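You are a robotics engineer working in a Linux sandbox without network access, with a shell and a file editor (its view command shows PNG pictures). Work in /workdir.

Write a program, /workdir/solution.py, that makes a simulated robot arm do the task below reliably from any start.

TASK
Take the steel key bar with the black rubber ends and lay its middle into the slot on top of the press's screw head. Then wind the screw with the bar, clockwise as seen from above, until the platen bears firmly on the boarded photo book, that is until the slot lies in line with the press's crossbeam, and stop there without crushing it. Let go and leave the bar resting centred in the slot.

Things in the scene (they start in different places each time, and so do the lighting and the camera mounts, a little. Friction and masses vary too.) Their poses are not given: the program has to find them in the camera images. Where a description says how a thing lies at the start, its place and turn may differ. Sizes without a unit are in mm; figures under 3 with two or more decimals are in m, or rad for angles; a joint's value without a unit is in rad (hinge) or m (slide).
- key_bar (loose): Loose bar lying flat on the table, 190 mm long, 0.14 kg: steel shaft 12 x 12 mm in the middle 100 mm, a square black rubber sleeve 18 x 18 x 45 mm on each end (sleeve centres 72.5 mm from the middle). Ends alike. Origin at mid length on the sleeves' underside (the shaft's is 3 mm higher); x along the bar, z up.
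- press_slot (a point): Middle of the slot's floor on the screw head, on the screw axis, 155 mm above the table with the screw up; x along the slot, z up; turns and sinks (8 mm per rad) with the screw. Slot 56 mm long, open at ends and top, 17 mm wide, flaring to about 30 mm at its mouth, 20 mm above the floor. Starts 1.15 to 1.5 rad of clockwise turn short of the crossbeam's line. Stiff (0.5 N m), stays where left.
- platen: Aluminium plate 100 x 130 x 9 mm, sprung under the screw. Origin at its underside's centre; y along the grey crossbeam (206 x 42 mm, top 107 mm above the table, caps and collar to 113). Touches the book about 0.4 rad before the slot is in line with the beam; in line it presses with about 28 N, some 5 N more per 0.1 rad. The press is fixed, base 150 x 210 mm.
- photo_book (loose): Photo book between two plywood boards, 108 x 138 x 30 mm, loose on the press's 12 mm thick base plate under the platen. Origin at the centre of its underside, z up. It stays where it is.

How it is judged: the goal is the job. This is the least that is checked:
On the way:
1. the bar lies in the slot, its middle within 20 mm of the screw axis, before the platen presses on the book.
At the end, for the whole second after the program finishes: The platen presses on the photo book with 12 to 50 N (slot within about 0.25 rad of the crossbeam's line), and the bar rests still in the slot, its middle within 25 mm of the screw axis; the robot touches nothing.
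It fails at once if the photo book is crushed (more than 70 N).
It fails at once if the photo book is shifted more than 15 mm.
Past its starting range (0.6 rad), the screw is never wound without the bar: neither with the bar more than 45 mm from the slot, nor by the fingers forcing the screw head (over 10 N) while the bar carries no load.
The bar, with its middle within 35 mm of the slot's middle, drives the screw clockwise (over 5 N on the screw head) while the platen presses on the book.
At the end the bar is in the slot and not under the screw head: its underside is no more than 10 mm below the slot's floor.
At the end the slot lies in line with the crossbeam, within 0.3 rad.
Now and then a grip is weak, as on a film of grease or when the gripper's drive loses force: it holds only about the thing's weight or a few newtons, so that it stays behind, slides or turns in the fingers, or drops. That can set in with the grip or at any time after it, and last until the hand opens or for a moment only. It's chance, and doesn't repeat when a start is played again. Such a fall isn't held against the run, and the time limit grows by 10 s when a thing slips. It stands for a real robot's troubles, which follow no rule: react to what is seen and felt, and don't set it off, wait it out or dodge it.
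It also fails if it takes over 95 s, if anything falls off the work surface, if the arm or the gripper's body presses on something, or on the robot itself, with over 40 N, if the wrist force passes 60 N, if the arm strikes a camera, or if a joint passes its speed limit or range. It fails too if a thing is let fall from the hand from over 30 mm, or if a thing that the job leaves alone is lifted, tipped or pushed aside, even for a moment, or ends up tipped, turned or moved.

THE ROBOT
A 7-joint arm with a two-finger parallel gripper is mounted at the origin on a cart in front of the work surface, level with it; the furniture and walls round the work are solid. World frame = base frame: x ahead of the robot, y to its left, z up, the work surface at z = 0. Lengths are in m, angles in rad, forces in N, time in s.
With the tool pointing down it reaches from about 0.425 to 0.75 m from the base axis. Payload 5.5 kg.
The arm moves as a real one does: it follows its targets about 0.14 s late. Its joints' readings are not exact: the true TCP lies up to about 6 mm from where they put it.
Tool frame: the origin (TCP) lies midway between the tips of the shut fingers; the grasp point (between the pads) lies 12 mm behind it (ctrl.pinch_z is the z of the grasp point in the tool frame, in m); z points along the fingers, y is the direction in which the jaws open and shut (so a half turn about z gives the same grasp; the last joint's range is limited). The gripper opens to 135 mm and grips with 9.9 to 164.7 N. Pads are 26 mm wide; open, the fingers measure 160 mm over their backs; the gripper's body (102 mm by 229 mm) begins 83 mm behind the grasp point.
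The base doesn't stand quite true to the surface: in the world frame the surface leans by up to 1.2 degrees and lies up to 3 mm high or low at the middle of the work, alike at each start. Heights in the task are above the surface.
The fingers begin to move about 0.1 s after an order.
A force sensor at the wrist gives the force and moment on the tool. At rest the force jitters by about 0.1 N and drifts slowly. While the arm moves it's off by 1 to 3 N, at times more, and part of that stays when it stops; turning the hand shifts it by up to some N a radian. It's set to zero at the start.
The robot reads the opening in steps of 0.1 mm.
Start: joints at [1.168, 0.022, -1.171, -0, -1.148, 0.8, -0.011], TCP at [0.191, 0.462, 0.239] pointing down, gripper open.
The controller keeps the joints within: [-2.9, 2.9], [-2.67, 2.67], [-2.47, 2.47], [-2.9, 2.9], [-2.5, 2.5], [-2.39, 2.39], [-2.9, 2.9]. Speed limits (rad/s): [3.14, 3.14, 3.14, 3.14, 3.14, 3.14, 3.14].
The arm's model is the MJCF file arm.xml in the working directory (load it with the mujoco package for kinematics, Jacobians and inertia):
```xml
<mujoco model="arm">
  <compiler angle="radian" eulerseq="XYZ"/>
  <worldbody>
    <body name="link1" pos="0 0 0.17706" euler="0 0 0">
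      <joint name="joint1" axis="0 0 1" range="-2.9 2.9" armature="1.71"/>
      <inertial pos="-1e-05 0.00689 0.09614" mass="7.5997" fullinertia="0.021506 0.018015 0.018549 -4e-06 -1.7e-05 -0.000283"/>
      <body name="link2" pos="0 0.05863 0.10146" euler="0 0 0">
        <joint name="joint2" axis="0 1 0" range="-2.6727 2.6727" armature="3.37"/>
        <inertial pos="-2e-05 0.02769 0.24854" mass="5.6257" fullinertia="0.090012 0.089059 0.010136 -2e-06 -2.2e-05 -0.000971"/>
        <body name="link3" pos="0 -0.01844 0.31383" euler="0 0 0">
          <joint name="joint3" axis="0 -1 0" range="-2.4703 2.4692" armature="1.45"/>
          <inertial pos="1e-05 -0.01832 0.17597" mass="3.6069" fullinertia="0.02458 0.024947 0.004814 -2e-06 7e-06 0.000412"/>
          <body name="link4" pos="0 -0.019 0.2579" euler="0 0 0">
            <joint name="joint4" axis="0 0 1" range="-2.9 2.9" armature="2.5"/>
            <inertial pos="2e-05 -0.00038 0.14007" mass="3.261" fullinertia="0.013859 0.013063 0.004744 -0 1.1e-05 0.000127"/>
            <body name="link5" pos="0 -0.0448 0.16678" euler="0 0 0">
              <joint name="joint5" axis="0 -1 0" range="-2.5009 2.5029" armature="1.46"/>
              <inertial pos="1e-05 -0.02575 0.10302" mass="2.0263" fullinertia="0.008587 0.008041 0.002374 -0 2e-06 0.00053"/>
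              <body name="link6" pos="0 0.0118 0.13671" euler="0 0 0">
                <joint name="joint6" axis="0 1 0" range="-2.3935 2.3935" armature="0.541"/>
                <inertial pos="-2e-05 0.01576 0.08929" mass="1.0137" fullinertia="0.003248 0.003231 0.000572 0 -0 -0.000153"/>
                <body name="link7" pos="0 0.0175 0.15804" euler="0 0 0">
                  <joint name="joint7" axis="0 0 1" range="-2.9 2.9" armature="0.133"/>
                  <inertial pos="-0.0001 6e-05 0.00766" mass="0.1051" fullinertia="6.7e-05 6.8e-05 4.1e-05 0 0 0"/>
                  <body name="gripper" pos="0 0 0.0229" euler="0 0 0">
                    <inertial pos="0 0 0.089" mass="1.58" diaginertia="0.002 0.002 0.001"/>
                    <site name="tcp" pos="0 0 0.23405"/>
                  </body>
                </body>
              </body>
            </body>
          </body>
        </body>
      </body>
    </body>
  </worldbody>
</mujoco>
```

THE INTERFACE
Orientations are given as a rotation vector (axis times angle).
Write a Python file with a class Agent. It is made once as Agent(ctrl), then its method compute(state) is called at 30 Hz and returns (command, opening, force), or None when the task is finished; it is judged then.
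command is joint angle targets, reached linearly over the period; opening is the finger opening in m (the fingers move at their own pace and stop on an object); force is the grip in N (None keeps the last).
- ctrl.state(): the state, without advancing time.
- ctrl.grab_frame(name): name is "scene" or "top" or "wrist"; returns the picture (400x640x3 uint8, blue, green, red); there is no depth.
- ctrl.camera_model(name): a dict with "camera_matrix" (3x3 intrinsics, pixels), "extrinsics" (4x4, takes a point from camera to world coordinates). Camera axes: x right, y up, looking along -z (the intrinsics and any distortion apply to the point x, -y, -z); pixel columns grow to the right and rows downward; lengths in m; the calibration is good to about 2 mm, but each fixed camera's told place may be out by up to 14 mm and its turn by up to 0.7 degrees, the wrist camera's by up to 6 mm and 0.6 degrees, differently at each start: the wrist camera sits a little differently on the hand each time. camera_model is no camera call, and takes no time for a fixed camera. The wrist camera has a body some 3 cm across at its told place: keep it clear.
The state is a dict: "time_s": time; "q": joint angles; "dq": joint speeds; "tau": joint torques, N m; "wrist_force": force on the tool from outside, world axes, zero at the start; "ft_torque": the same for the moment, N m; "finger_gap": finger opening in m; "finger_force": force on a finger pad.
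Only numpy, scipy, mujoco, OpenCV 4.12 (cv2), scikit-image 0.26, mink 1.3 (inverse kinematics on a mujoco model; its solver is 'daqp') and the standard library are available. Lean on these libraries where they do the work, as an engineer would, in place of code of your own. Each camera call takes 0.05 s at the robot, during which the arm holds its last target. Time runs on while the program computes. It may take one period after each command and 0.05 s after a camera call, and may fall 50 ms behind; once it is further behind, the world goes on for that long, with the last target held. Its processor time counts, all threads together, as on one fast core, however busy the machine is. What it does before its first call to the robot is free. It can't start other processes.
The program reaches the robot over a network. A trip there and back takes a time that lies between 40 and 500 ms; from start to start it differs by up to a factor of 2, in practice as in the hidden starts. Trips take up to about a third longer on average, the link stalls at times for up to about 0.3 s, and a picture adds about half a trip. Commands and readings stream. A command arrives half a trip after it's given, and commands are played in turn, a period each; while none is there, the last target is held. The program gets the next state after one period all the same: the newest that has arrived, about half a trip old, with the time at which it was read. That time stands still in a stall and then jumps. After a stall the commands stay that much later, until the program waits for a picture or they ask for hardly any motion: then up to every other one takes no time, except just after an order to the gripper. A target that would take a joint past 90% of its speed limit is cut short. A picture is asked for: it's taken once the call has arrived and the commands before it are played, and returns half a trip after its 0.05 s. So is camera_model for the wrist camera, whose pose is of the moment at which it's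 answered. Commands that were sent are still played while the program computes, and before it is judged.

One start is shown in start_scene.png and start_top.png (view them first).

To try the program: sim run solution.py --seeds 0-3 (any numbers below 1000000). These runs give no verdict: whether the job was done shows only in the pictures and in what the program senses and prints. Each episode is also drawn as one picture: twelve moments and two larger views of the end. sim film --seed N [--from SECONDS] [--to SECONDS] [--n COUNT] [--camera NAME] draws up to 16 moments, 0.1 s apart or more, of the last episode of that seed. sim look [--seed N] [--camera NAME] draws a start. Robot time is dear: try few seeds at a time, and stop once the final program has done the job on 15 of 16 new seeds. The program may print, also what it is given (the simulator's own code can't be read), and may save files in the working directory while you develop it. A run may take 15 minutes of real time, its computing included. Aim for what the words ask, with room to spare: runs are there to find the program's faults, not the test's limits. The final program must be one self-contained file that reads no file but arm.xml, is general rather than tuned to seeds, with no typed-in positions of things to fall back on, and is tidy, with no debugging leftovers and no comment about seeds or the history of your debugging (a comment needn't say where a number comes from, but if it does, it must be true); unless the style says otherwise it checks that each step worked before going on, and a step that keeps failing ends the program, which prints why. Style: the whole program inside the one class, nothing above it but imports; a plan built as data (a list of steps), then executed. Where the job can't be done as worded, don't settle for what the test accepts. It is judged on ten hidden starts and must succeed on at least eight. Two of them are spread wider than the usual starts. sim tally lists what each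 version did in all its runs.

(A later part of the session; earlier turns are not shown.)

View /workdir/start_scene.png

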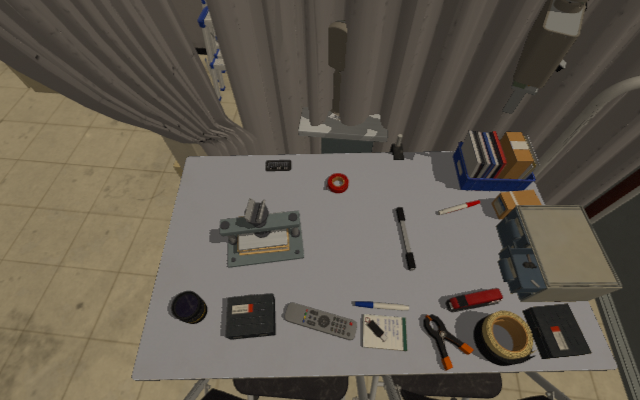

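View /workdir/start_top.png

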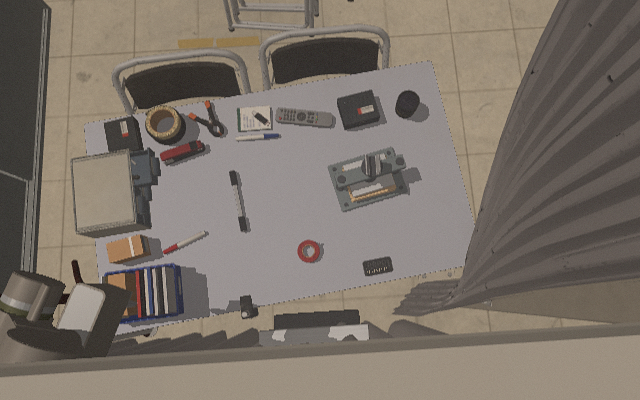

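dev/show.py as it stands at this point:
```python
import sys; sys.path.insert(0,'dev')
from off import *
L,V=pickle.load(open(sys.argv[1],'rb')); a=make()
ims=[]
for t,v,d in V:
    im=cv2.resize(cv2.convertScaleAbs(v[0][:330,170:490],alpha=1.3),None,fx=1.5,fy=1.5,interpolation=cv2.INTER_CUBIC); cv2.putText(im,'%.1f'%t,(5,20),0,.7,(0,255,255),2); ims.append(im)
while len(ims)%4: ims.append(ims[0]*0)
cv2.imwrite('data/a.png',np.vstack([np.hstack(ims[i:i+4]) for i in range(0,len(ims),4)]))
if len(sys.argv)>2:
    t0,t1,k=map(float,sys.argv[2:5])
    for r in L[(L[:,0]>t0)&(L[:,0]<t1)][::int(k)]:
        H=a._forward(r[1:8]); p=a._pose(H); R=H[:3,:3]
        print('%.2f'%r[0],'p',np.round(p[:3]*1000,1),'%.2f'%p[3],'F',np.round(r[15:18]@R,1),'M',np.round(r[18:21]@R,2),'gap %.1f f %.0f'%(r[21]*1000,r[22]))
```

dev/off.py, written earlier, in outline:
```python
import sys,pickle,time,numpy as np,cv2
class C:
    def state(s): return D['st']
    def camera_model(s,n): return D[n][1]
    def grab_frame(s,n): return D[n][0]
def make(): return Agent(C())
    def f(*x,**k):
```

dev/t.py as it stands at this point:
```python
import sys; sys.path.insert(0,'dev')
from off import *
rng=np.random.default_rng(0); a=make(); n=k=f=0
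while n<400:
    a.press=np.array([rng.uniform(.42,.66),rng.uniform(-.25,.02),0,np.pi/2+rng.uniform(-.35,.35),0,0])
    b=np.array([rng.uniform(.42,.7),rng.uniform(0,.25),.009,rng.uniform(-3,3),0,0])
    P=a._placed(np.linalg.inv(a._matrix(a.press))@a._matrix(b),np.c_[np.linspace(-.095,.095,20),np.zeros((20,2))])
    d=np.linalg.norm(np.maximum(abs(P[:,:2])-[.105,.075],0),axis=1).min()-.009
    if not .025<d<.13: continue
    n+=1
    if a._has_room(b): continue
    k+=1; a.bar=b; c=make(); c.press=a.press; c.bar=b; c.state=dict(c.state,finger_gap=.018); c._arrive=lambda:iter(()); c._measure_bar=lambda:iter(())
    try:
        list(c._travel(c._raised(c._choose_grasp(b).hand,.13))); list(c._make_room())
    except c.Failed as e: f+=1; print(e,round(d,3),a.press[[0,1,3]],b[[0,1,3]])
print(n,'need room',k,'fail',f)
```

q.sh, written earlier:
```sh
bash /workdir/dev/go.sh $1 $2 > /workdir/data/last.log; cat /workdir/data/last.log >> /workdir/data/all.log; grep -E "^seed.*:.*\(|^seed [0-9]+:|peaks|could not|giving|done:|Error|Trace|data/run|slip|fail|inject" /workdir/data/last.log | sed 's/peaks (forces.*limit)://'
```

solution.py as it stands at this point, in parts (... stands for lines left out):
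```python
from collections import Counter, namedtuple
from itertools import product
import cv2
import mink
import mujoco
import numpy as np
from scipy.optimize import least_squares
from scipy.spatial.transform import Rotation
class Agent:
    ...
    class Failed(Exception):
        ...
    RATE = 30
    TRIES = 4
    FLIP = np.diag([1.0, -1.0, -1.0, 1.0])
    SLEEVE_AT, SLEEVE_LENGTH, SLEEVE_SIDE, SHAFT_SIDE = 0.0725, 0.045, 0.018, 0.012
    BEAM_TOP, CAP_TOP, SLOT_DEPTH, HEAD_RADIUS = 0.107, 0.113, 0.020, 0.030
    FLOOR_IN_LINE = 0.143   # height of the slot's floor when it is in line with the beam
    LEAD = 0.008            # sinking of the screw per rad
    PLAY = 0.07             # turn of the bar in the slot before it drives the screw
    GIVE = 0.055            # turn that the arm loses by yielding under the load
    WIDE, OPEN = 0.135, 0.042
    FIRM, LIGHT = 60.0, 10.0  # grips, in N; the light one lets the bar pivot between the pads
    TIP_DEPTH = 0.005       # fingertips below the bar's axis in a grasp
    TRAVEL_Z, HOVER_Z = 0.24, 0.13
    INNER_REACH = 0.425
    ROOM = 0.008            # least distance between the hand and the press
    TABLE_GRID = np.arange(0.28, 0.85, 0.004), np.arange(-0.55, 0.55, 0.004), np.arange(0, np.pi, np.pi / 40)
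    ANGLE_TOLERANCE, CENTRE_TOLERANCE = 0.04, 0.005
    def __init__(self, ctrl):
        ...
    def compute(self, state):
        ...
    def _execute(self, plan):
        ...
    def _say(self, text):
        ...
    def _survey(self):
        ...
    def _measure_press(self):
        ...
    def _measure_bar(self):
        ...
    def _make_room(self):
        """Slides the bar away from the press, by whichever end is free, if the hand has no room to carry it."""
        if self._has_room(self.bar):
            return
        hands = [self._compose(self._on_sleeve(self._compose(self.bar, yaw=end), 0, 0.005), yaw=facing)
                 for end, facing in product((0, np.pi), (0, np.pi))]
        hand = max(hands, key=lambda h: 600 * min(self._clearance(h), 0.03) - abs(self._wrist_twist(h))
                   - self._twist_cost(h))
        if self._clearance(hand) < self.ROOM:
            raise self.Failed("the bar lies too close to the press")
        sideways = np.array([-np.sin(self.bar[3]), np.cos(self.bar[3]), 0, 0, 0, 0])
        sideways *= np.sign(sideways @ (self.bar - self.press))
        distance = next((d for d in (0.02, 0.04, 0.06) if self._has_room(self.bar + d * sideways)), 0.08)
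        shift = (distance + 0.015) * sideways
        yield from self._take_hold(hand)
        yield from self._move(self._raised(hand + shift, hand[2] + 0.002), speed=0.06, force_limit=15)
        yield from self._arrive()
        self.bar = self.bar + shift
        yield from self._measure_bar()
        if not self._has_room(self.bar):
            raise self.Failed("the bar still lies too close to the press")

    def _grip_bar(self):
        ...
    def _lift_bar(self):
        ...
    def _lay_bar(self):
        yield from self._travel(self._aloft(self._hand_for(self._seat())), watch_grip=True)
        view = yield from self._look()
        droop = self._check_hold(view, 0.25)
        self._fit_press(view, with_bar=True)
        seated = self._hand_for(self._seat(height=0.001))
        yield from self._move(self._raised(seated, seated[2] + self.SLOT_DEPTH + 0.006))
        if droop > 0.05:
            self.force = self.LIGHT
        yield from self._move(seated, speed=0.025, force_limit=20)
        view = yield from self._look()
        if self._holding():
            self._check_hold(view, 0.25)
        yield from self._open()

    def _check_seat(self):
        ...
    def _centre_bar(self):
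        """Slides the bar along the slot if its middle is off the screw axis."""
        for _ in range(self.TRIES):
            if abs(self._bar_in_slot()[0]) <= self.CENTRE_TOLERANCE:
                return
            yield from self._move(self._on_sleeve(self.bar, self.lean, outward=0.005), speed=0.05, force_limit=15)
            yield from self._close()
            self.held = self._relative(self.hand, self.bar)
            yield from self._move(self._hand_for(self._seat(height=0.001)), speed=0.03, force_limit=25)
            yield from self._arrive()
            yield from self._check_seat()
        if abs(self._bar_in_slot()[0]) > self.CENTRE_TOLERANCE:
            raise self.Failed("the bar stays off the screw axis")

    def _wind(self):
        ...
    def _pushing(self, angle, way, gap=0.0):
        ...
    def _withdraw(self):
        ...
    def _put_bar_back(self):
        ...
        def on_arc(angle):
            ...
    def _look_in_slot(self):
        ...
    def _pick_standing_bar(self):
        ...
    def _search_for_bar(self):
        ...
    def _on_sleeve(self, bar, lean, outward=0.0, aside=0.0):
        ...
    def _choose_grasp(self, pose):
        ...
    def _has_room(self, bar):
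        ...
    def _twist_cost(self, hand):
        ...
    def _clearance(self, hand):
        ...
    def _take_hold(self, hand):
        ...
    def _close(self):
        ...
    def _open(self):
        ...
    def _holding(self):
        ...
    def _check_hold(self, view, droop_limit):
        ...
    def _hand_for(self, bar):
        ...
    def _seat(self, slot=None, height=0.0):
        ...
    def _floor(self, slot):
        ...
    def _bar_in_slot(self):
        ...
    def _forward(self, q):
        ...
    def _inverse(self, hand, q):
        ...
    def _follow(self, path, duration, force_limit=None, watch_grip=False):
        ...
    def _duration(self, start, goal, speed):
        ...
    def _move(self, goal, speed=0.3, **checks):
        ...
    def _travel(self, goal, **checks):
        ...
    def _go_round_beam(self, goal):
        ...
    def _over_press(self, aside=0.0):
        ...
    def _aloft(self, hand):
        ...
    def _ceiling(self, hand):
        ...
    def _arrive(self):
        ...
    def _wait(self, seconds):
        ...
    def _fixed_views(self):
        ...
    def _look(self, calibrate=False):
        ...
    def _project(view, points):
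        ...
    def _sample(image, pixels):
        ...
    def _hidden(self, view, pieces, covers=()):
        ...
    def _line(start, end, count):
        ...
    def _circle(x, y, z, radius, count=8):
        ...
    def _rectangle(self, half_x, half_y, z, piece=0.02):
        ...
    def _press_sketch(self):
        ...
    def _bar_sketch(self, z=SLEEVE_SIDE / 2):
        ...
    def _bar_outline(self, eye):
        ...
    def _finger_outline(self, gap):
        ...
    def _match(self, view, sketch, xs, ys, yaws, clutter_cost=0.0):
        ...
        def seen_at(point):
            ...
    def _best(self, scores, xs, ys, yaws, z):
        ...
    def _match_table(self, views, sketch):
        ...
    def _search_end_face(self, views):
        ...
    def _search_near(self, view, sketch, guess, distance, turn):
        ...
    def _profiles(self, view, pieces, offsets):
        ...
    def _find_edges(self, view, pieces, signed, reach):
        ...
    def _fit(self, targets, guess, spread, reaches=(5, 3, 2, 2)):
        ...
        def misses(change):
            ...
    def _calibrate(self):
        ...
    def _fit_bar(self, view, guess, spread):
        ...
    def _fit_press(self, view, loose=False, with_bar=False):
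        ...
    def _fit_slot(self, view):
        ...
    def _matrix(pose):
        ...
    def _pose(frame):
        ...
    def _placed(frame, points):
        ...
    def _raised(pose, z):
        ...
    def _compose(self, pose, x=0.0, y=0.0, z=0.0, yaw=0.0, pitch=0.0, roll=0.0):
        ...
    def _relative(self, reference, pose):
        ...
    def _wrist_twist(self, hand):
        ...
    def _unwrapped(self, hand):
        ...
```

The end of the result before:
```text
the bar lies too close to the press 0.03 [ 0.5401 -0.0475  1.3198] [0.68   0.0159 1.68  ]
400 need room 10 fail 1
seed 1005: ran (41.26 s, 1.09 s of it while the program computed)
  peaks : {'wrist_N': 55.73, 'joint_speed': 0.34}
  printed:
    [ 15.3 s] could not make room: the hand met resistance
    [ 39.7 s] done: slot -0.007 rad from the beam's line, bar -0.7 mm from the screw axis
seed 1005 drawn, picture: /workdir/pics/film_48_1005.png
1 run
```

```bash
cd /workdir; bash dev/q.sh 1005; sed -n 4,30p data/last.log; python dev/show.py $(grep -o 'data/run_[0-9]*.pkl' data/last.log) 11 17 3
```

```text
seed 1005: ran (48.43 s, 1.29 s of it while the program computed)
   {'wrist_N': 55.73, 'joint_speed': 0.34}
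    [ 15.3 s] could not make room: the hand met resistance
    [ 23.9 s] could not lift the bar: the bar has dropped
    [ 46.9 s] done: slot -0.007 rad from the beam's line, bar -1.1 mm from the screw axis
    data/run_46112.pkl
    [  0.2 s] survey
       search 0.41 [ 0.604  -0.174   0.      1.6493]
       search 0.82 [0.56   0.058  0.009  2.9845]
    [  0.2 s] measure the press
       fit n=28 0.86 [ 0.1017  0.0161  0.1951 -0.0004  0.0008  0.0021]
       search 0.51 [ 0.618  -0.164   0.      1.6393]
       fit n=86 0.93 [ 0.6167 -0.1647 -0.0017  1.6356  0.0116  0.0061]
       slot 1.269
       fit n=83 0.93 [ 0.6167 -0.1647 -0.0016  1.6353  0.0117  0.0061]
    [  5.7 s] measure the bar
       fit n=28 0.93 [ 0.1017  0.0159  0.1947 -0.0015  0.0014  0.0017]
       search 0.87 [0.574  0.07   0.009  2.9545]
       fit n=24 1.00 [ 0.5742  0.0706  0.0078  2.9522 -0.0008 -0.0052]
    [  9.2 s] make room
    [ 15.3 s] could not make room: the hand met resistance
    [ 15.3 s] measure the bar
       fit n=28 0.89 [ 0.1017  0.0159  0.1947 -0.0016  0.0014  0.0018]
       search 0.85 [0.5802 0.0786 0.009  2.9822]
       fit n=24 1.00 [ 0.5792  0.0793  0.0075  2.9708 -0.0119 -0.0019]
    [ 19.5 s] make room
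    [ 19.5 s] grip the bar
    [ 22.5 s] lift the bar
    [ 23.9 s] could not lift the bar: the bar has dropped
    [ 23.9 s] put it back
    [ 24.9 s] measure the bar
       fit n=28 0.89 [ 0.1018  0.0159  0.1947 -0.0015  0.002   0.0019]
       search 0.87 [0.5792 0.0773 0.009  2.9708]
11.01 p [556.2  66.9 240.5] 2.97 F [ 0.2 -1.3  0.6] M [-0.   -0.02 -0.01] gap 42.0 f 0
11.12 p [532.   73.6 240.9] 2.96 F [-0.4 -1.   2.3] M [-0.02 -0.12 -0.02] gap 42.0 f 0
11.22 p [514.2  78.4 241.1] 2.95 F [ 1.2 -0.9  0.1] M [-0.04 -0.16 -0.01] gap 42.0 f 0
11.31 p [504.3  81.  241. ] 2.95 F [ 1.1 -1.  -0.9] M [-0.01 -0.19 -0.01] gap 42.0 f 0
11.40 p [500.6  82.4 239.1] 2.95 F [0.4 0.1 0.4] M [ 0.02 -0.07 -0.02] gap 42.0 f 0
11.51 p [499.3  84.  230.9] 2.95 F [-0.4 -0.9  1.4] M [-0.   -0.06 -0.01] gap 42.0 f 0
11.61 p [498.1  84.3 216.2] 2.95 F [-0.4  0.4  0.2] M [-0. -0. -0.] gap 42.0 f 0
11.70 p [496.   84.  197.5] 2.95 F [-0.6 -1.1  0.4] M [ 0.04 -0.07 -0.01] gap 42.0 f 0
11.82 p [495.2  83.9 171.4] 2.95 F [-0.3 -2.  -1. ] M [-0.01 -0.02 -0.01] gap 42.0 f 0
11.92 p [495.1  83.9 151.4] 2.95 F [-0.7 -0.4 -1.4] M [ 0.01 -0.02 -0.  ] gap 42.0 f 0
12.02 p [495.1  83.9 137.6] 2.95 F [ 0.1 -0.1 -1.3] M [ 0.03 -0.04 -0.01] gap 42.0 f 0
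12.11 p [496.2  84.1 131.5] 2.95 F [ 0.1 -1.4 -0.2] M [ 0.02 -0.01  0.01] gap 42.0 f 0
12.22 p [497.4  84.2 124.5] 2.95 F [-0.4 -0.7  1. ] M [ 0.01 -0.02  0.  ] gap 42.0 f 0
12.32 p [498.4  84.8 112.4] 2.95 F [-1.5 -0.1 -1. ] M [ 0.03 -0.04 -0.01] gap 42.0 f 0
12.42 p [499.3  85.4  95.8] 2.95 F [-0.6 -1.  -0.4] M [ 0.01 -0.04 -0.02] gap 42.0 f 0
12.51 p [499.7  85.5  76.8] 2.95 F [-1.1  0.6 -1.8] M [ 0.01 -0.04 -0.01] gap 42.0 f 0
12.61 p [499.7  85.5  56.7] 2.95 F [-0.1 -0.4 -1.5] M [ 0.02 -0.06 -0.01] gap 42.0 f 0
12.72 p [499.3  85.4  39.8] 2.95 F [ 0.  -0.3 -1.2] M [-0.   -0.05 -0.01] gap 42.0 f 0
12.80 p [498.8  85.3  32.8] 2.95 F [-0.1 -0.4 -0.7] M [ 0.03 -0.06 -0.01] gap 42.0 f 0
12.91 p [498.6  85.6  28.8] 2.95 F [-0.8 -0.2  0.5] M [ 0.   -0.04 -0.01] gap 42.0 f 0
13.02 p [498.6  85.7  24.5] 2.95 F [-1.   0.4  0.1] M [ 0.   -0.03 -0.01] gap 42.0 f 0
13.11 p [498.4  85.7  19.5] 2.95 F [ 0.8 -0.6 -0.3] M [ 0.02 -0.02 -0.01] gap 42.0 f 0
13.22 p [498.2  85.7  12.8] 2.95 F [-0.3 -0.4 -0. ] M [ 0.01 -0.03 -0.01] gap 42.0 f 0
13.32 p [498.1  85.6   7.5] 2.95 F [-0.7 -0.3 -0.2] M [ 0.01 -0.04 -0.  ] gap 42.0 f 0
13.41 p [498.   85.6   4.4] 2.95 F [-0.4 -0.6 -1.2] M [ 0.   -0.04  0.01] gap 42.0 f 0
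13.51 p [498.   85.6   3.2] 2.95 F [ 0.2 -0.6  0.1] M [ 0.03 -0.02 -0.01] gap 42.0 f 0
13.60 p [498.1  85.6   2.9] 2.95 F [-0.1 -0.4  0.1] M [ 0.01 -0.04 -0.01] gap 42.0 f 0
13.71 p [498.1  85.6   2.9] 2.95 F [-0.1 -0.4  0.1] M [ 0.02 -0.03 -0.01] gap 42.0 f 0
13.81 p [498.1  85.6   2.9] 2.95 F [ 0.  -0.4  0. ] M [ 0.02 -0.02 -0.  ] gap 42.0 f 0
13.88 p [498.1  85.6   2.9] 2.95 F [ 0.  -0.5  0.2] M [ 0.01 -0.03 -0.01] gap 42.0 f 0
14.01 p [498.1  85.6   2.9] 2.95 F [ 0.1 -0.4  0.1] M [ 0.01 -0.05 -0.01] gap 32.4 f 0
14.11 p [498.1  85.6   2.9] 2.95 F [ 0.3 -1.6  1.8] M [-0.29 -0.08  0.02] gap 17.3 f 60
14.22 p [498.1  85.6   2.9] 2.95 F [ 0.1 -1.6  1.4] M [-0.28 -0.05  0.02] gap 17.3 f 60
14.29 p [498.1  85.6   2.9] 2.95 F [ 0.1 -1.7  1.5] M [-0.28 -0.05  0.03] gap 17.3 f 60
14.40 p [498.1  85.6   2.9] 2.95 F [ 0.1 -1.6  1.5] M [-0.29 -0.05  0.02] gap 17.3 f 60
14.52 p [498.1  85.6   2.9] 2.95 F [ 0.1 -1.6  1.4] M [-0.3  -0.04  0.03] gap 17.3 f 60
14.62 p [498.1  85.6   2.9] 2.95 F [ 0.  -1.5  1.4] M [-0.29 -0.03  0.03] gap 17.3 f 60
14.71 p [498.1  85.6   2.8] 2.95 F [ 0.1 -1.7  1.5] M [-0.29 -0.05  0.03] gap 17.3 f 60
14.81 p [498.1  85.7   2.8] 2.95 F [ 0.1  1.4 15.5] M [0.44 0.01 0.02] gap 17.3 f 60
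14.91 p [498.2  86.4   2.6] 2.95 F [ 2.8 29.8 47.8] M [ 7.96 -0.8  -0.08] gap 17.3 f 60
15.02 p [499.8  92.4   2.6] 2.95 F [ 3.1 18.4 40.1] M [ 5.05 -1.15 -0.24] gap 17.3 f 60
15.12 p [502.2 101.1   2.5] 2.95 F [ 1.6 15.7 30.4] M [ 4.05 -0.55 -0.18] gap 17.3 f 60
15.22 p [504.  109.    2.5] 2.95 F [ 0.1 13.4 25.3] M [ 3.37 -0.2  -0.15] gap 17.3 f 60
15.32 p [505.  113.8   2.4] 2.95 F [-0.1 10.7 23.5] M [ 3.08 -0.09 -0.14] gap 17.3 f 60
15.42 p [505.1 114.1   2.4] 2.95 F [ 3.4  2.3 24.1] M [ 0.85 -1.05 -0.08] gap 17.3 f 60
15.52 p [504.8 111.7   2.4] 2.96 F [  0.9 -18.5  25.7] M [-4.38 -0.26  0.11] gap 17.3 f 60
15.60 p [503.9 104.1   2.5] 2.96 F [  4.3 -15.9  33.3] M [-4.17 -1.29  0.19] gap 17.3 f 60
15.72 p [503.4  95.7   2.5] 2.96 F [  5.5 -18.4  37.9] M [-4.97 -1.63  0.14] gap 17.3 f 60
15.82 p [501.1  91.9   0.7] 2.96 F [ 1.4  0.6 -0.2] M [ 0.13 -0.14 -0.01] gap 22.8 f 0
15.92 p [498.4  89.9  -1. ] 2.96 F [-0.3  0.2  0.7] M [ 0.03 -0.07 -0.01] gap 38.2 f 0
16.01 p [497.6  88.9  -0.6] 2.96 F [-0.3 -0.7  0.3] M [ 0.02 -0.04 -0.01] gap 41.5 f 0
16.12 p [497.8  88.1   0.7] 2.95 F [-0.6 -0.7  0.2] M [ 0.02 -0.02 -0.01] gap 41.9 f 0
16.21 p [497.9  87.7   1.5] 2.95 F [-0.3 -0.4 -0.1] M [ 0.03 -0.01 -0.01] gap 42.0 f 0
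16.30 p [497.7  87.5   2.4] 2.95 F [-0.7 -0.6 -0.2] M [ 0.01 -0.01 -0.01] gap 42.0 f 0
16.39 p [497.3  86.8   6. ] 2.95 F [-0.4 -0.6 -3. ] M [ 0.02 -0.01 -0.  ] gap 42.0 f 0
16.52 p [497.2  86.   26.3] 2.95 F [ 0.8 -0.3 -1.6] M [ 0.02 -0.04 -0.01] gap 42.0 f 0
16.62 p [498.2  86.1  51.5] 2.95 F [ 1.8 -0.2 -1. ] M [-0.   -0.02 -0.01] gap 42.0 f 0
16.71 p [498.8  86.2  78.9] 2.95 F [-2.   0.1 -2.1] M [ 0.02 -0.03 -0.01] gap 42.0 f 0
16.81 p [499.1  86.2 110.4] 2.95 F [ 0.1  0.8 -1.4] M [ 0.03 -0.02 -0.02] gap 42.0 f 0
16.91 p [499.3  86.2 143.4] 2.96 F [ 2.6 -0.2 -0.7] M [ 0.   -0.02 -0.  ] gap 42.0 f 0
```

```bash
cd /workdir; python - <<'E'
s=open('solution.py').read()
def sub(a,b):
    global s
    assert a in s,a; s=s.replace(a,b)
sub('''        yield from self._move(self._raised(hand + shift, hand[2] + 0.002), speed=0.06, force_limit=15)
''','''        for place, height in ((hand, 0.02), (hand + shift, 0.02), (hand + shift, 0.002)):  # dragged, rubber binds
            yield from self._move(self._raised(place, hand[2] + height), speed=0.04, force_limit=15)
''')
sub('"""Slides the bar away from the press','"""Moves the bar away from the press')
sub("self._seat(height=0.001)), speed=0.03","self._seat(height=0.002)), speed=0.03")
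open('solution.py','w').write(s)
E
sim run solution.py --seeds 1005 | sed 's/(forces.*limit)//'
cat > dev/inj.py <<E

_B2=Agent
class Agent(_B2):
    def _hand_for(s,bar):
        if s.slot>.5 and not hasattr(s,'seen'): bar=s._compose(bar,x=-.016)
        return super()._hand_for(bar)
    def _check_seat(s):
        s.seen=1; yield from super()._check_seat()
E
bash dev/q.sh 29 dev/inj.py; grep -E "seat \[" data/last.log
```

```text
seed 1005: ran (42.73 s, 1.01 s of it while the program computed)
  peaks : {'wrist_N': 8.83, 'joint_speed': 0.34}
  printed:
    [ 41.2 s] done: slot -0.006 rad from the beam's line, bar -1.2 mm from the screw axis
seed 1005 drawn, picture: /workdir/pics/film_50_1005.png
1 run
seed 29: ran (42.57 s, 1.35 s of it while the program computed)
   {'wrist_N': 10.19, 'joint_speed': 0.33}
    [ 13.3 s] could not lift the bar: the bar has dropped
    [ 41.0 s] done: slot +0.011 rad from the beam's line, bar -0.1 mm from the screw axis
    data/run_37580.pkl
    [ 28.0 s] seat [-0.0165 -0.0014  0.0015 -0.0018  0.0183 -0.0096] slot 1.157 stripes 1.157
    [ 32.8 s] seat [ 0.0004 -0.0006  0.0015 -0.0123  0.0126 -0.0075] slot 1.157 stripes 1.157
    [ 39.2 s] seat [ 0.0004 -0.      0.0011 -0.07    0.0142  0.0047] slot 0.011 stripes 0.011
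    [ 41.0 s] seat [-0.0001  0.0001  0.0015 -0.068  -0.0074  0.0065] slot 0.011 stripes 0.011
```

```bash
cd /workdir; sim run solution.py --seeds 2000-2007 | sed 's/(forces.*limit)//' | grep -v -e drawn -e printed: | tee data/final2.log
```

```text
seed 2000: ran (34.13 s, 0.98 s of it while the program computed)
  peaks : {'wrist_N': 8.47, 'joint_speed': 0.37}
    [ 32.5 s] done: slot +0.016 rad from the beam's line, bar -3.5 mm from the screw axis
seed 2001: ran (32.77 s, 1.0 s of it while the program computed)
  peaks : {'wrist_N': 8.7, 'joint_speed': 0.36}
    [ 31.2 s] done: slot +0.007 rad from the beam's line, bar -2.0 mm from the screw axis
seed 2002: ran (51.18 s, 1.25 s of it while the program computed)
  peaks : {'wrist_N': 8.67, 'joint_speed': 0.34}
    [ 15.0 s] could not lift the bar: the bar has turned in the fingers
    [ 24.1 s] could not lift the bar: the bar has dropped
    [ 49.5 s] done: slot +0.006 rad from the beam's line, bar -0.6 mm from the screw axis
seed 2003: ran (34.3 s, 1.07 s of it while the program computed)
  peaks : {'wrist_N': 8.82, 'joint_speed': 0.39}
    [ 32.7 s] done: slot -0.002 rad from the beam's line, bar -1.7 mm from the screw axis
seed 2004: ran (33.77 s, 0.97 s of it while the program computed)
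  peaks : {'wrist_N': 8.91, 'joint_speed': 0.59}
    [ 32.1 s] done: slot +0.028 rad from the beam's line, bar -0.7 mm from the screw axis
seed 2005: ran (32.0 s, 1.04 s of it while the program computed)
  peaks : {'wrist_N': 25.68, 'joint_speed': 0.36}
    [ 30.4 s] done: slot +0.006 rad from the beam's line, bar -0.3 mm from the screw axis
seed 2006: ran (33.93 s, 1.01 s of it while the program computed)
  peaks : {'wrist_N': 8.92, 'joint_speed': 0.34}
    [ 32.3 s] done: slot -0.007 rad from the beam's line, bar +1.2 mm from the screw axis
seed 2007: ran (34.28 s, 1.0 s of it while the program computed)
  peaks : {'wrist_N': 9.24, 'joint_speed': 0.4}
    [ 32.7 s] done: slot -0.003 rad from the beam's line, bar -2.7 mm from the screw axis
8 run
```

```bash
cd /workdir; bash dev/q.sh 2005; grep -E "fit|held|seat" data/last.log; python dev/show.py $(grep -o 'data/run_[0-9]*.pkl' data/last.log) 0 40 1 | python -c "
import sys,re,numpy as np
L=sys.stdin.read().splitlines(); F=np.array([np.linalg.norm(list(map(float,re.search(r'F \[(.*?)\]',l).group(1).split()))) for l in L]); k=F.argmax(); print('\n'.join(L[k-16:k+24:2]))"
```

```text
seed 2005: ran (32.07 s, 1.13 s of it while the program computed)
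   {'wrist_N': 9.46, 'joint_speed': 0.36}
    [ 30.4 s] done: slot +0.002 rad from the beam's line, bar -1.6 mm from the screw axis
    data/run_63265.pkl
       fit n=28 0.89 [ 0.0998  0.0141  0.1918 -0.0004  0.0048 -0.0014]
       fit n=85 0.99 [ 0.5102 -0.1273 -0.0016  1.7697  0.007   0.0078]
       fit n=84 0.99 [ 0.5102 -0.1273 -0.0016  1.7696  0.007   0.0078]
       fit n=28 0.95 [ 0.0998  0.0145  0.1913  0.001   0.0057 -0.0036]
       fit n=24 1.00 [ 0.437   0.2449  0.0058  2.9177 -0.0138 -0.0015]
       fit n=9 1.00 [ 0.4374  0.245   0.029   2.9227 -0.0124 -0.0027]
       held [ 0.0669  0.0001  0.0034  0.0046  0.0017 -0.0007] droop 0.002
       fit n=9 1.00 [ 0.5112 -0.1253  0.2436  3.0637 -0.0105  0.0074]
       held [ 0.0669  0.0001  0.0032  0.0051 -0.0047 -0.0007] droop -0.005
       fit n=78 0.97 [ 0.5102 -0.1282 -0.001   1.7685  0.0102  0.0095]
       fit n=9 1.00 [ 0.5108 -0.1263  0.159   3.0589 -0.0069  0.0122]
       held [ 0.0671  0.0001  0.0046  0.0025 -0.0001 -0.0003] droop -0.000
    [ 20.6 s] check its seat
       fit n=17 1.00 [ 0.5109 -0.1264  0.1584  3.0582 -0.0022 -0.0006]
       fit n=80 0.99 [ 0.5101 -0.1279 -0.0015  1.7687  0.0106  0.0106]
    [ 21.7 s] seat [ 0.0004  0.0005  0.0005 -0.0034  0.005  -0.0137] slot 1.293 stripes 1.293
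       fit n=17 1.00 [ 0.5124 -0.1263  0.148   1.7028  0.0008 -0.0016]
       fit n=51 0.92 [ 0.5119 -0.1252 -0.0011  1.7705  0.0018  0.0026]
    [ 28.7 s] seat [-0.0014  0.0001 -0.     -0.07   -0.0012 -0.0041] slot 0.002 stripes 0.002
       fit n=21 1.00 [ 0.5123 -0.1267  0.1483  1.7015  0.0088 -0.0003]
       fit n=64 0.98 [ 0.5118 -0.1256 -0.001   1.769   0.003   0.002 ]
    [ 30.4 s] seat [-0.0016  0.      0.0002 -0.0698  0.0057 -0.0021] slot 0.002 stripes 0.002
27.02 p [ 513.5 -199.5  143.7] 1.73 F [ 4.8 -7.1 -0.5] M [-1.81 -1.32  0.18] gap 42.0 f 4
27.10 p [ 512.4 -199.5  143.6] 1.71 F [ 5.  -7.4 -1. ] M [-1.82 -1.33  0.19] gap 42.0 f 4
27.16 p [ 511.6 -199.5  143.6] 1.70 F [ 5.4 -7.2 -0.1] M [-1.8  -1.34  0.18] gap 42.0 f 4
27.23 p [ 510.7 -199.5  143.5] 1.69 F [ 5.5 -7.  -1.3] M [-1.82 -1.37  0.19] gap 42.0 f 4
27.27 p [ 510.3 -199.5  143.4] 1.68 F [ 6.  -7.5 -1.2] M [-1.84 -1.36  0.18] gap 42.0 f 4
27.32 p [ 509.8 -199.5  143.4] 1.68 F [ 5.5 -7.8 -0.6] M [-1.84 -1.37  0.18] gap 42.0 f 4
27.42 p [ 509.  -199.4  143.3] 1.67 F [ 4.9 -7.8 -0.9] M [-1.84 -1.41  0.18] gap 42.0 f 4
27.49 p [ 508.5 -199.4  143.3] 1.66 F [ 5.3 -7.7 -1.2] M [-1.87 -1.4   0.17] gap 42.0 f 4
27.52 p [ 508.4 -199.4  143.3] 1.66 F [ 5.5 -8.  -1. ] M [-1.86 -1.41  0.18] gap 42.0 f 4
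27.61 p [ 508.  -199.4  143.2] 1.65 F [ 5.7 -7.6 -0.8] M [-1.87 -1.4   0.18] gap 42.0 f 4
27.70 p [ 507.8 -199.3  143.2] 1.65 F [ 5.7 -7.4 -0.7] M [-1.87 -1.4   0.16] gap 42.0 f 4
27.77 p [ 507.7 -199.3  143.2] 1.65 F [ 5.6 -7.5 -0.8] M [-1.88 -1.43  0.18] gap 42.0 f 4
27.77 p [ 507.7 -199.3  143.2] 1.65 F [ 5.6 -7.5 -0.8] M [-1.88 -1.43  0.18] gap 42.0 f 4
27.90 p [ 507.7 -199.3  143.2] 1.64 F [ 5.6 -7.5 -1.1] M [-1.85 -1.52  0.18] gap 42.0 f 4
27.96 p [ 507.9 -199.5  143.2] 1.64 F [ 3.5 -3.8 -0.2] M [-1.01 -0.93  0.1 ] gap 42.0 f 2
28.02 p [ 509.3 -200.1  143. ] 1.64 F [0.2 0.1 0.6] M [-0.01 -0.06 -0.  ] gap 42.0 f 0
28.82 p [ 516.4 -198.1  142.9] 1.64 F [-0.   0.1 -0.1] M [-0.01 -0.05  0.01] gap 42.0 f 0
28.91 p [ 516.4 -198.1  142.9] 1.64 F [-0.1  0.1 -0.1] M [-0.   -0.07 -0.  ] gap 42.0 f 0
28.98 p [ 516.4 -198.1  142.9] 1.64 F [-0.1  0.2 -0.1] M [-0.02 -0.07 -0.  ] gap 42.0 f 0
29.04 p [ 516.4 -198.1  142.9] 1.64 F [-0.1  0.2 -0.1] M [-0.01 -0.07  0.  ] gap 42.0 f 0
```

```bash
cd /workdir; cat > dev/t.py <<'E'
import sys,glob,os; sys.path.insert(0,'dev')
from off import *
a=make()
for f in sorted(glob.glob('data/run_*'),key=os.path.getmtime):
    L,V=pickle.load(open(f,'rb')); F=np.linalg.norm(L[:,15:18],axis=1); z=np.array([a._forward(r[1:8])[2,3] for r in L]); s=f[9:]
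    for nm,m in (('table',z<.03),('slot-held',(z>.14)&(z<.18)&(L[:,21]<.02)),('slot-open',(z>.13)&(z<.18)&(L[:,21]>.02))):
        if m.any(): k=np.flatnonzero(m)[F[m].argmax()]; s+='  %s %4.1f t%.1f'%(nm,F[k],L[k,0])+(' %s'%(L[k,15:18]@a._forward(L[k,1:8])[:3,:3]).round(0) if F[k]>10 else '')
    print(s)
E
python dev/t.py
```

```text
055604.pkl_154  table  4.2 t12.6  slot-held 15.3 t20.9 [-4. -2. 14.]  slot-open  9.4 t26.8
68946.pkl  table  3.8 t14.6  slot-held  4.0 t18.5  slot-open  8.7 t26.5
94746.pkl  table  3.8 t12.4  slot-held  3.7 t14.2  slot-open  8.3 t25.8
37047.pkl  table  3.6 t12.0  slot-held  7.1 t18.4  slot-open  8.0 t25.1
45080.pkl  table  4.3 t14.3  slot-held  7.0 t19.7  slot-open 11.0 t26.2 [ 7. -8. -1.]
65297.pkl  table  4.2 t12.9  slot-held  2.3 t14.6  slot-open  8.2 t26.9
86096.pkl  table  3.5 t14.7  slot-held  2.7 t15.3  slot-open  9.1 t27.2
49400.pkl  table  3.3 t15.3  slot-held 12.8 t21.3 [-1.  1. 13.]  slot-open 10.0 t28.4 [ 5. -9. -1.]
40466.pkl  table  3.6 t13.2  slot-held  7.4 t18.2  slot-open 10.1 t25.0 [ 4. -9. -1.]
74681.pkl  table  3.7 t12.4  slot-held  3.4 t14.2  slot-open 10.3 t25.6 [-5. -9. -2.]
29811.pkl  table  4.8 t12.5  slot-held  6.3 t19.0  slot-open  8.6 t26.3
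46618.pkl  table  4.1 t18.4  slot-held  7.8 t23.0  slot-open  9.2 t29.9
84971.pkl  table  3.4 t12.4  slot-held  5.0 t19.4  slot-open  9.9 t26.2
64769.pkl  table  5.5 t23.4  slot-held  9.3 t33.9  slot-open 10.3 t41.0 [  4. -10.  -1.]
84835.pkl  table  3.7 t14.7  slot-held  5.7 t37.3  slot-open  9.5 t43.6
47575.pkl  table  3.3 t14.8  slot-held  5.0 t37.6  slot-open  8.9 t44.1
7062.pkl  table  3.6 t14.7  slot-held  3.5 t15.3  slot-open  3.8 t38.9
45304.pkl  table  3.5 t15.3  slot-held  5.4 t20.9  slot-open  3.3 t45.5
7233.pkl  table  3.5 t14.6  slot-held  2.4 t15.2  slot-open  3.1 t23.1
41237.pkl  table  3.5 t15.3  slot-held  5.5 t21.7  slot-open  4.1 t24.2
80236.pkl  table  4.4 t15.6  slot-held  3.7 t16.0  slot-open  2.1 t9.7
91545.pkl  table  3.6 t13.3  slot-held  5.8 t22.4  slot-open  9.6 t29.0
29656.pkl  table  3.8 t12.4  slot-held  3.1 t14.1  slot-open  2.5 t8.5
15286.pkl  table  3.7 t60.3  slot-held 29.7 t39.8 [-12.   1.  27.]  slot-open 31.6 t39.6 [-9. -1. 30.]
35385.pkl  table  2.9 t15.3  slot-held  6.1 t25.5  slot-open  9.8 t33.2
19223.pkl  table  3.8 t12.4  slot-held  4.3 t40.9  slot-open  9.5 t58.3
44183.pkl  table  3.6 t11.7  slot-held  4.0 t18.8  slot-open  3.4 t20.9
38595.pkl  table  3.5 t15.0  slot-held  7.5 t53.2  slot-open 10.0 t28.9
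27576.pkl  table  3.6 t38.0  slot-held  8.0 t45.0  slot-open  7.2 t52.5
40841.pkl  table 10.1 t22.6 [ 0.  2. 10.]  slot-held  7.9 t34.2  slot-open 10.1 t40.8 [ -1. -10.  -2.]
93204.pkl  table  4.7 t12.8  slot-held  6.2 t41.5  slot-open  9.9 t49.9
3082.pkl  table  3.5 t44.9  slot-held  8.4 t57.0  slot-open 26.6 t42.0 [-12.  -2.  24.]
47659.pkl  table  4.4 t32.6  slot-held  8.5 t38.0  slot-open  9.4 t44.7
41949.pkl  table  3.9 t14.3  slot-held  4.1 t22.0  slot-open  9.7 t33.6
44188.pkl  table  3.6 t13.4  slot-held  3.5 t15.3  slot-open  3.1 t24.5
46893.pkl  table 15.3 t17.4 [-0. -5. 15.]  slot-held  6.4 t31.1  slot-open  8.6 t38.1
2028.pkl  table  3.4 t12.6  slot-held  3.2 t14.4  slot-open  9.7 t26.4
46112.pkl  table 59.9 t14.9 [ 6. 32. 50.]  slot-held  5.4 t37.0  slot-open  9.5 t43.8
37580.pkl  table  3.7 t19.9  slot-held 10.7 t26.5 [ 0.  1. 11.]  slot-open  7.4 t37.7
63265.pkl  table  3.8 t13.2  slot-held  5.2 t20.7  slot-open  9.7 t27.5
```

```bash
cd /workdir; sed -i 's/seated = self._hand_for(self._seat(height=0.001))/seated = self._hand_for(self._seat(height=0.0025))/; s/self._seat(height=0.002)), speed=0.03/self._seat(height=0.0025)), speed=0.03/' solution.py; grep -n "height=0.00" solution.py; awk 'length>120' solution.py; grep -n -i -E "seed|debug|pickle|open\(" solution.py | grep -v _open; sim run solution.py --seeds 3000-3007 | sed 's/(forces.*limit)//' | grep -v -e drawn -e printed: | tee data/final3.log
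```

```text
205:        seated = self._hand_for(self._seat(height=0.0025))
237:            yield from self._move(self._hand_for(self._seat(height=0.0025)), speed=0.03, force_limit=25)
seed 3000: ran (34.98 s, 1.02 s of it while the program computed)
  peaks : {'wrist_N': 8.43, 'joint_speed': 0.36}
    [ 33.3 s] done: slot +0.019 rad from the beam's line, bar -0.7 mm from the screw axis
seed 3001: ran (33.11 s, 0.97 s of it while the program computed)
  peaks : {'wrist_N': 9.03, 'joint_speed': 0.34}
    [ 31.5 s] done: slot +0.013 rad from the beam's line, bar -2.6 mm from the screw axis
seed 3002: ran (34.93 s, 0.99 s of it while the program computed)
  peaks : {'wrist_N': 9.26, 'joint_speed': 0.48}
    [ 33.4 s] done: slot -0.012 rad from the beam's line, bar +0.8 mm from the screw axis
seed 3003: ran (30.95 s, 0.98 s of it while the program computed)
  peaks : {'wrist_N': 8.16, 'joint_speed': 0.47}
    [ 29.4 s] done: slot +0.021 rad from the beam's line, bar -0.1 mm from the screw axis
seed 3004: ran (40.13 s, 1.09 s of it while the program computed)
  peaks : {'wrist_N': 9.24, 'joint_speed': 0.39}
    [ 13.7 s] could not lift the bar: the bar has turned in the fingers
    [ 38.6 s] done: slot +0.008 rad from the beam's line, bar -2.7 mm from the screw axis
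seed 3005: ran (34.06 s, 1.02 s of it while the program computed)
  peaks : {'wrist_N': 8.93, 'joint_speed': 0.39}
    [ 32.5 s] done: slot +0.015 rad from the beam's line, bar -2.1 mm from the screw axis
seed 3006: ran (33.52 s, 0.98 s of it while the program computed)
  peaks : {'wrist_N': 8.56, 'joint_speed': 0.38}
    [ 31.9 s] done: slot +0.004 rad from the beam's line, bar +0.0 mm from the screw axis
seed 3007: ran (31.6 s, 0.96 s of it while the program computed)
  peaks : {'wrist_N': 8.69, 'joint_speed': 0.34}
    [ 30.1 s] done: slot +0.016 rad from the beam's line, bar -2.0 mm from the screw axis
8 run
```

```bash
cd /workdir; sim run solution.py --seeds 3008-3015 | sed 's/(forces.*limit)//' | grep -v -e drawn -e printed: | tee -a data/final3.log; python - <<'E'
import cv2,glob,numpy as np
ims=[]
for s in range(3000,3016):
    im=cv2.imread(glob.glob(f'/workdir/pics/film_*_{s}.png')[-1])[675:1000,150:480]; im=cv2.resize(cv2.convertScaleAbs(im,alpha=1.3),None,fx=1.3,fy=1.3); cv2.putText(im,str(s),(5,22),0,.7,(0,0,255),2); ims.append(im)
cv2.imwrite('/workdir/data/a.png',np.vstack([np.hstack(ims[i:i+4]) for i in range(0,16,4)]))
E
sim tally | tail -50 | cut -c1-170
```

View /workdir/data/a.png

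```text
seed 3008: ran (34.23 s, 0.96 s of it while the program computed)
  peaks : {'wrist_N': 8.67, 'joint_speed': 0.34}
    [ 32.6 s] done: slot +0.011 rad from the beam's line, bar -1.9 mm from the screw axis
seed 3009: ran (32.99 s, 0.94 s of it while the program computed)
  peaks : {'wrist_N': 8.18, 'joint_speed': 0.41}
    [ 31.4 s] done: slot +0.023 rad from the beam's line, bar -0.4 mm from the screw axis
seed 3010: ran (35.95 s, 1.01 s of it while the program computed)
  peaks : {'wrist_N': 8.38, 'joint_speed': 0.4}
    [ 34.3 s] done: slot +0.002 rad from the beam's line, bar -0.7 mm from the screw axis
seed 3011: ran (33.77 s, 1.02 s of it while the program computed)
  peaks : {'wrist_N': 8.81, 'joint_speed': 0.33}
    [ 32.1 s] done: slot -0.008 rad from the beam's line, bar +1.0 mm from the screw axis
seed 3012: ran (35.63 s, 1.02 s of it while the program computed)
  peaks : {'wrist_N': 8.99, 'joint_speed': 0.35}
    [ 34.0 s] done: slot -0.014 rad from the beam's line, bar -1.0 mm from the screw axis
seed 3013: ran (42.16 s, 1.09 s of it while the program computed)
  peaks : {'wrist_N': 8.21, 'joint_speed': 0.39}
    [ 14.7 s] could not lift the bar: the bar has turned in the fingers
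    [ 40.6 s] done: slot -0.001 rad from the beam's line, bar +0.3 mm from the screw axis
seed 3014: ran (38.19 s, 1.15 s of it while the program computed)
  peaks : {'wrist_N': 8.98, 'joint_speed': 0.36}
    [ 13.4 s] could not lift the bar: the bar has dropped
    [ 36.7 s] done: slot +0.010 rad from the beam's line, bar -2.3 mm from the screw axis
seed 3015: ran (35.78 s, 1.05 s of it while the program computed)
  peaks : {'wrist_N': 8.34, 'joint_speed': 0.59}
    [ 34.2 s] done: slot -0.002 rad from the beam's line, bar -1.2 mm from the screw axis
8 run
versions 1-22: 33 runs
version 23, dev/dbg.py: 2 runs, on seeds 16,21; peak wrist force 25 N, highest fall 62 mm, largest shift of a thing to be left alone 2 mm
version 24, dev/dbg.py: 1 runs, on seeds 22; peak wrist force 9 N, highest fall 0 mm, largest shift of a thing to be left alone 0 mm
version 25, dev/dbg.py: 1 runs, on seeds 26; peak wrist force 4 N, highest fall 218 mm, largest shift of a thing to be left alone 0 mm
version 26, dev/dbg.py: 1 runs, on seeds 27; peak wrist force 15 N, highest fall 0 mm, largest shift of a thing to be left alone 0 mm
version 27, dev/dbg.py: 1 runs, on seeds 28; peak wrist force 9 N, highest fall 0 mm, largest shift of a thing to be left alone 0 mm
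version 28, solution.py: 8 runs, on seeds 1000-1007; peak wrist force 14 N, highest fall 0 mm, largest shift of a thing to be left alone 0 mm
version 29, solution.py: 1 runs, on seeds 1005; peak wrist force 56 N, highest fall 0 mm, largest shift of a thing to be left alone 0 mm
version 30, dev/dbg.py: 1 runs, on seeds 1005; peak wrist force 56 N, highest fall 0 mm, largest shift of a thing to be left alone 0 mm
version 31, solution.py: 9 runs, on seeds 1005,2000-2007; peak wrist force 26 N, highest fall 0 mm, largest shift of a thing to be left alone 0 mm
version 32, dev/dbg.py: 1 runs, on seeds 29; peak wrist force 10 N, highest fall 0 mm, largest shift of a thing to be left alone 0 mm
version 33, dev/dbg.py: 1 runs, on seeds 2005; peak wrist force 10 N, highest fall 0 mm, largest shift of a thing to be left alone 0 mm
version 34, solution.py as it stands: 16 runs, on seeds 3000-3015; peak wrist force 9 N, highest fall 0 mm, largest shift of a thing to be left alone 0 mm
```

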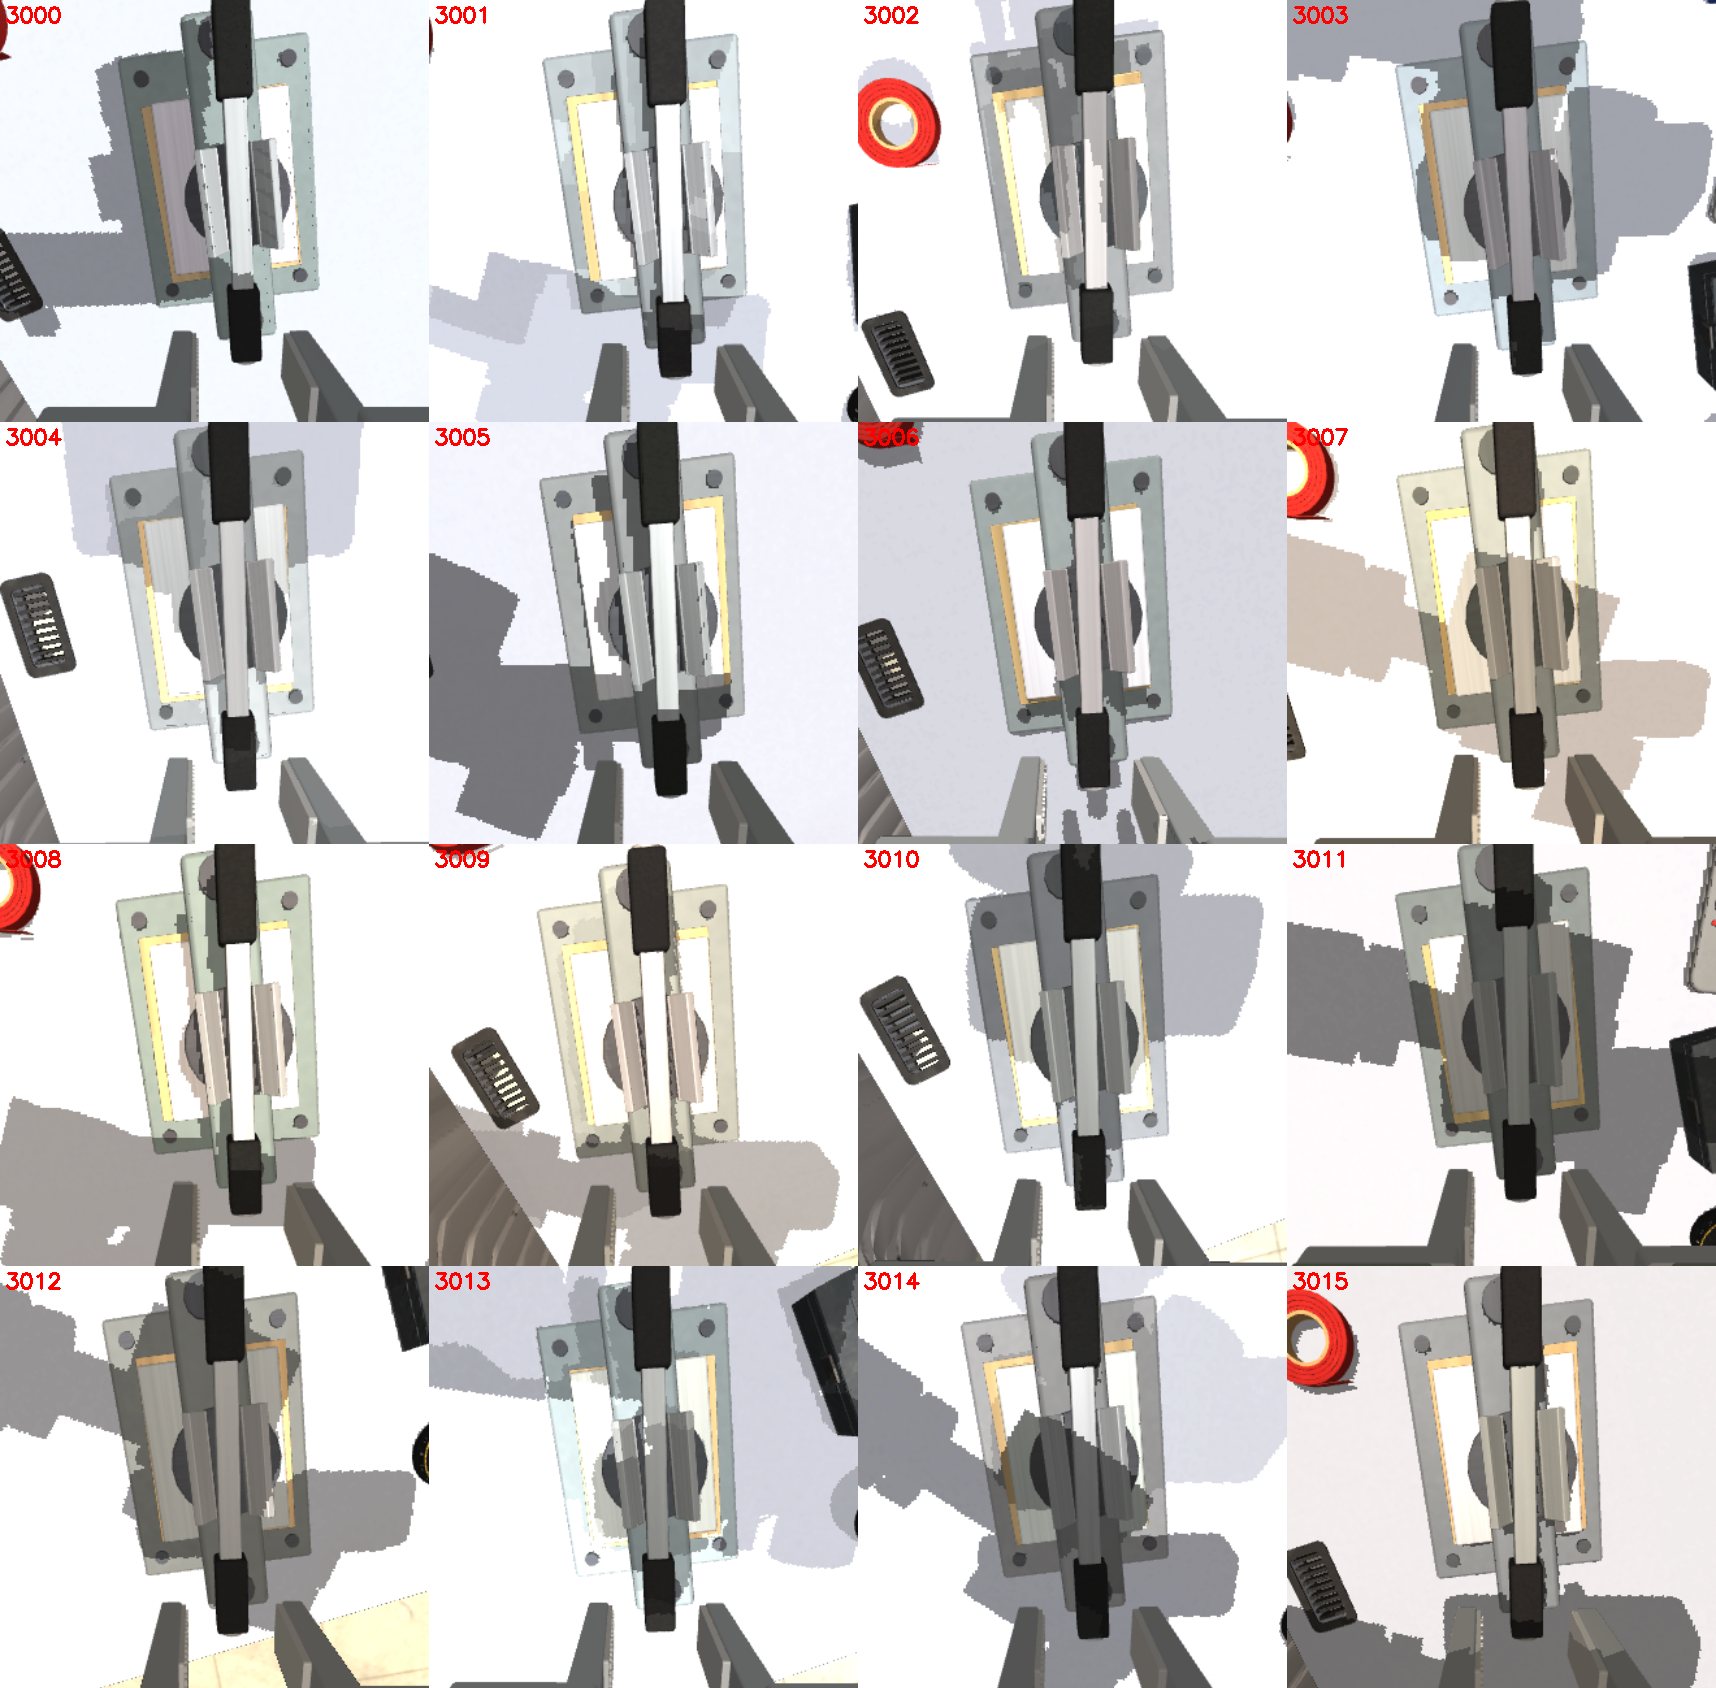

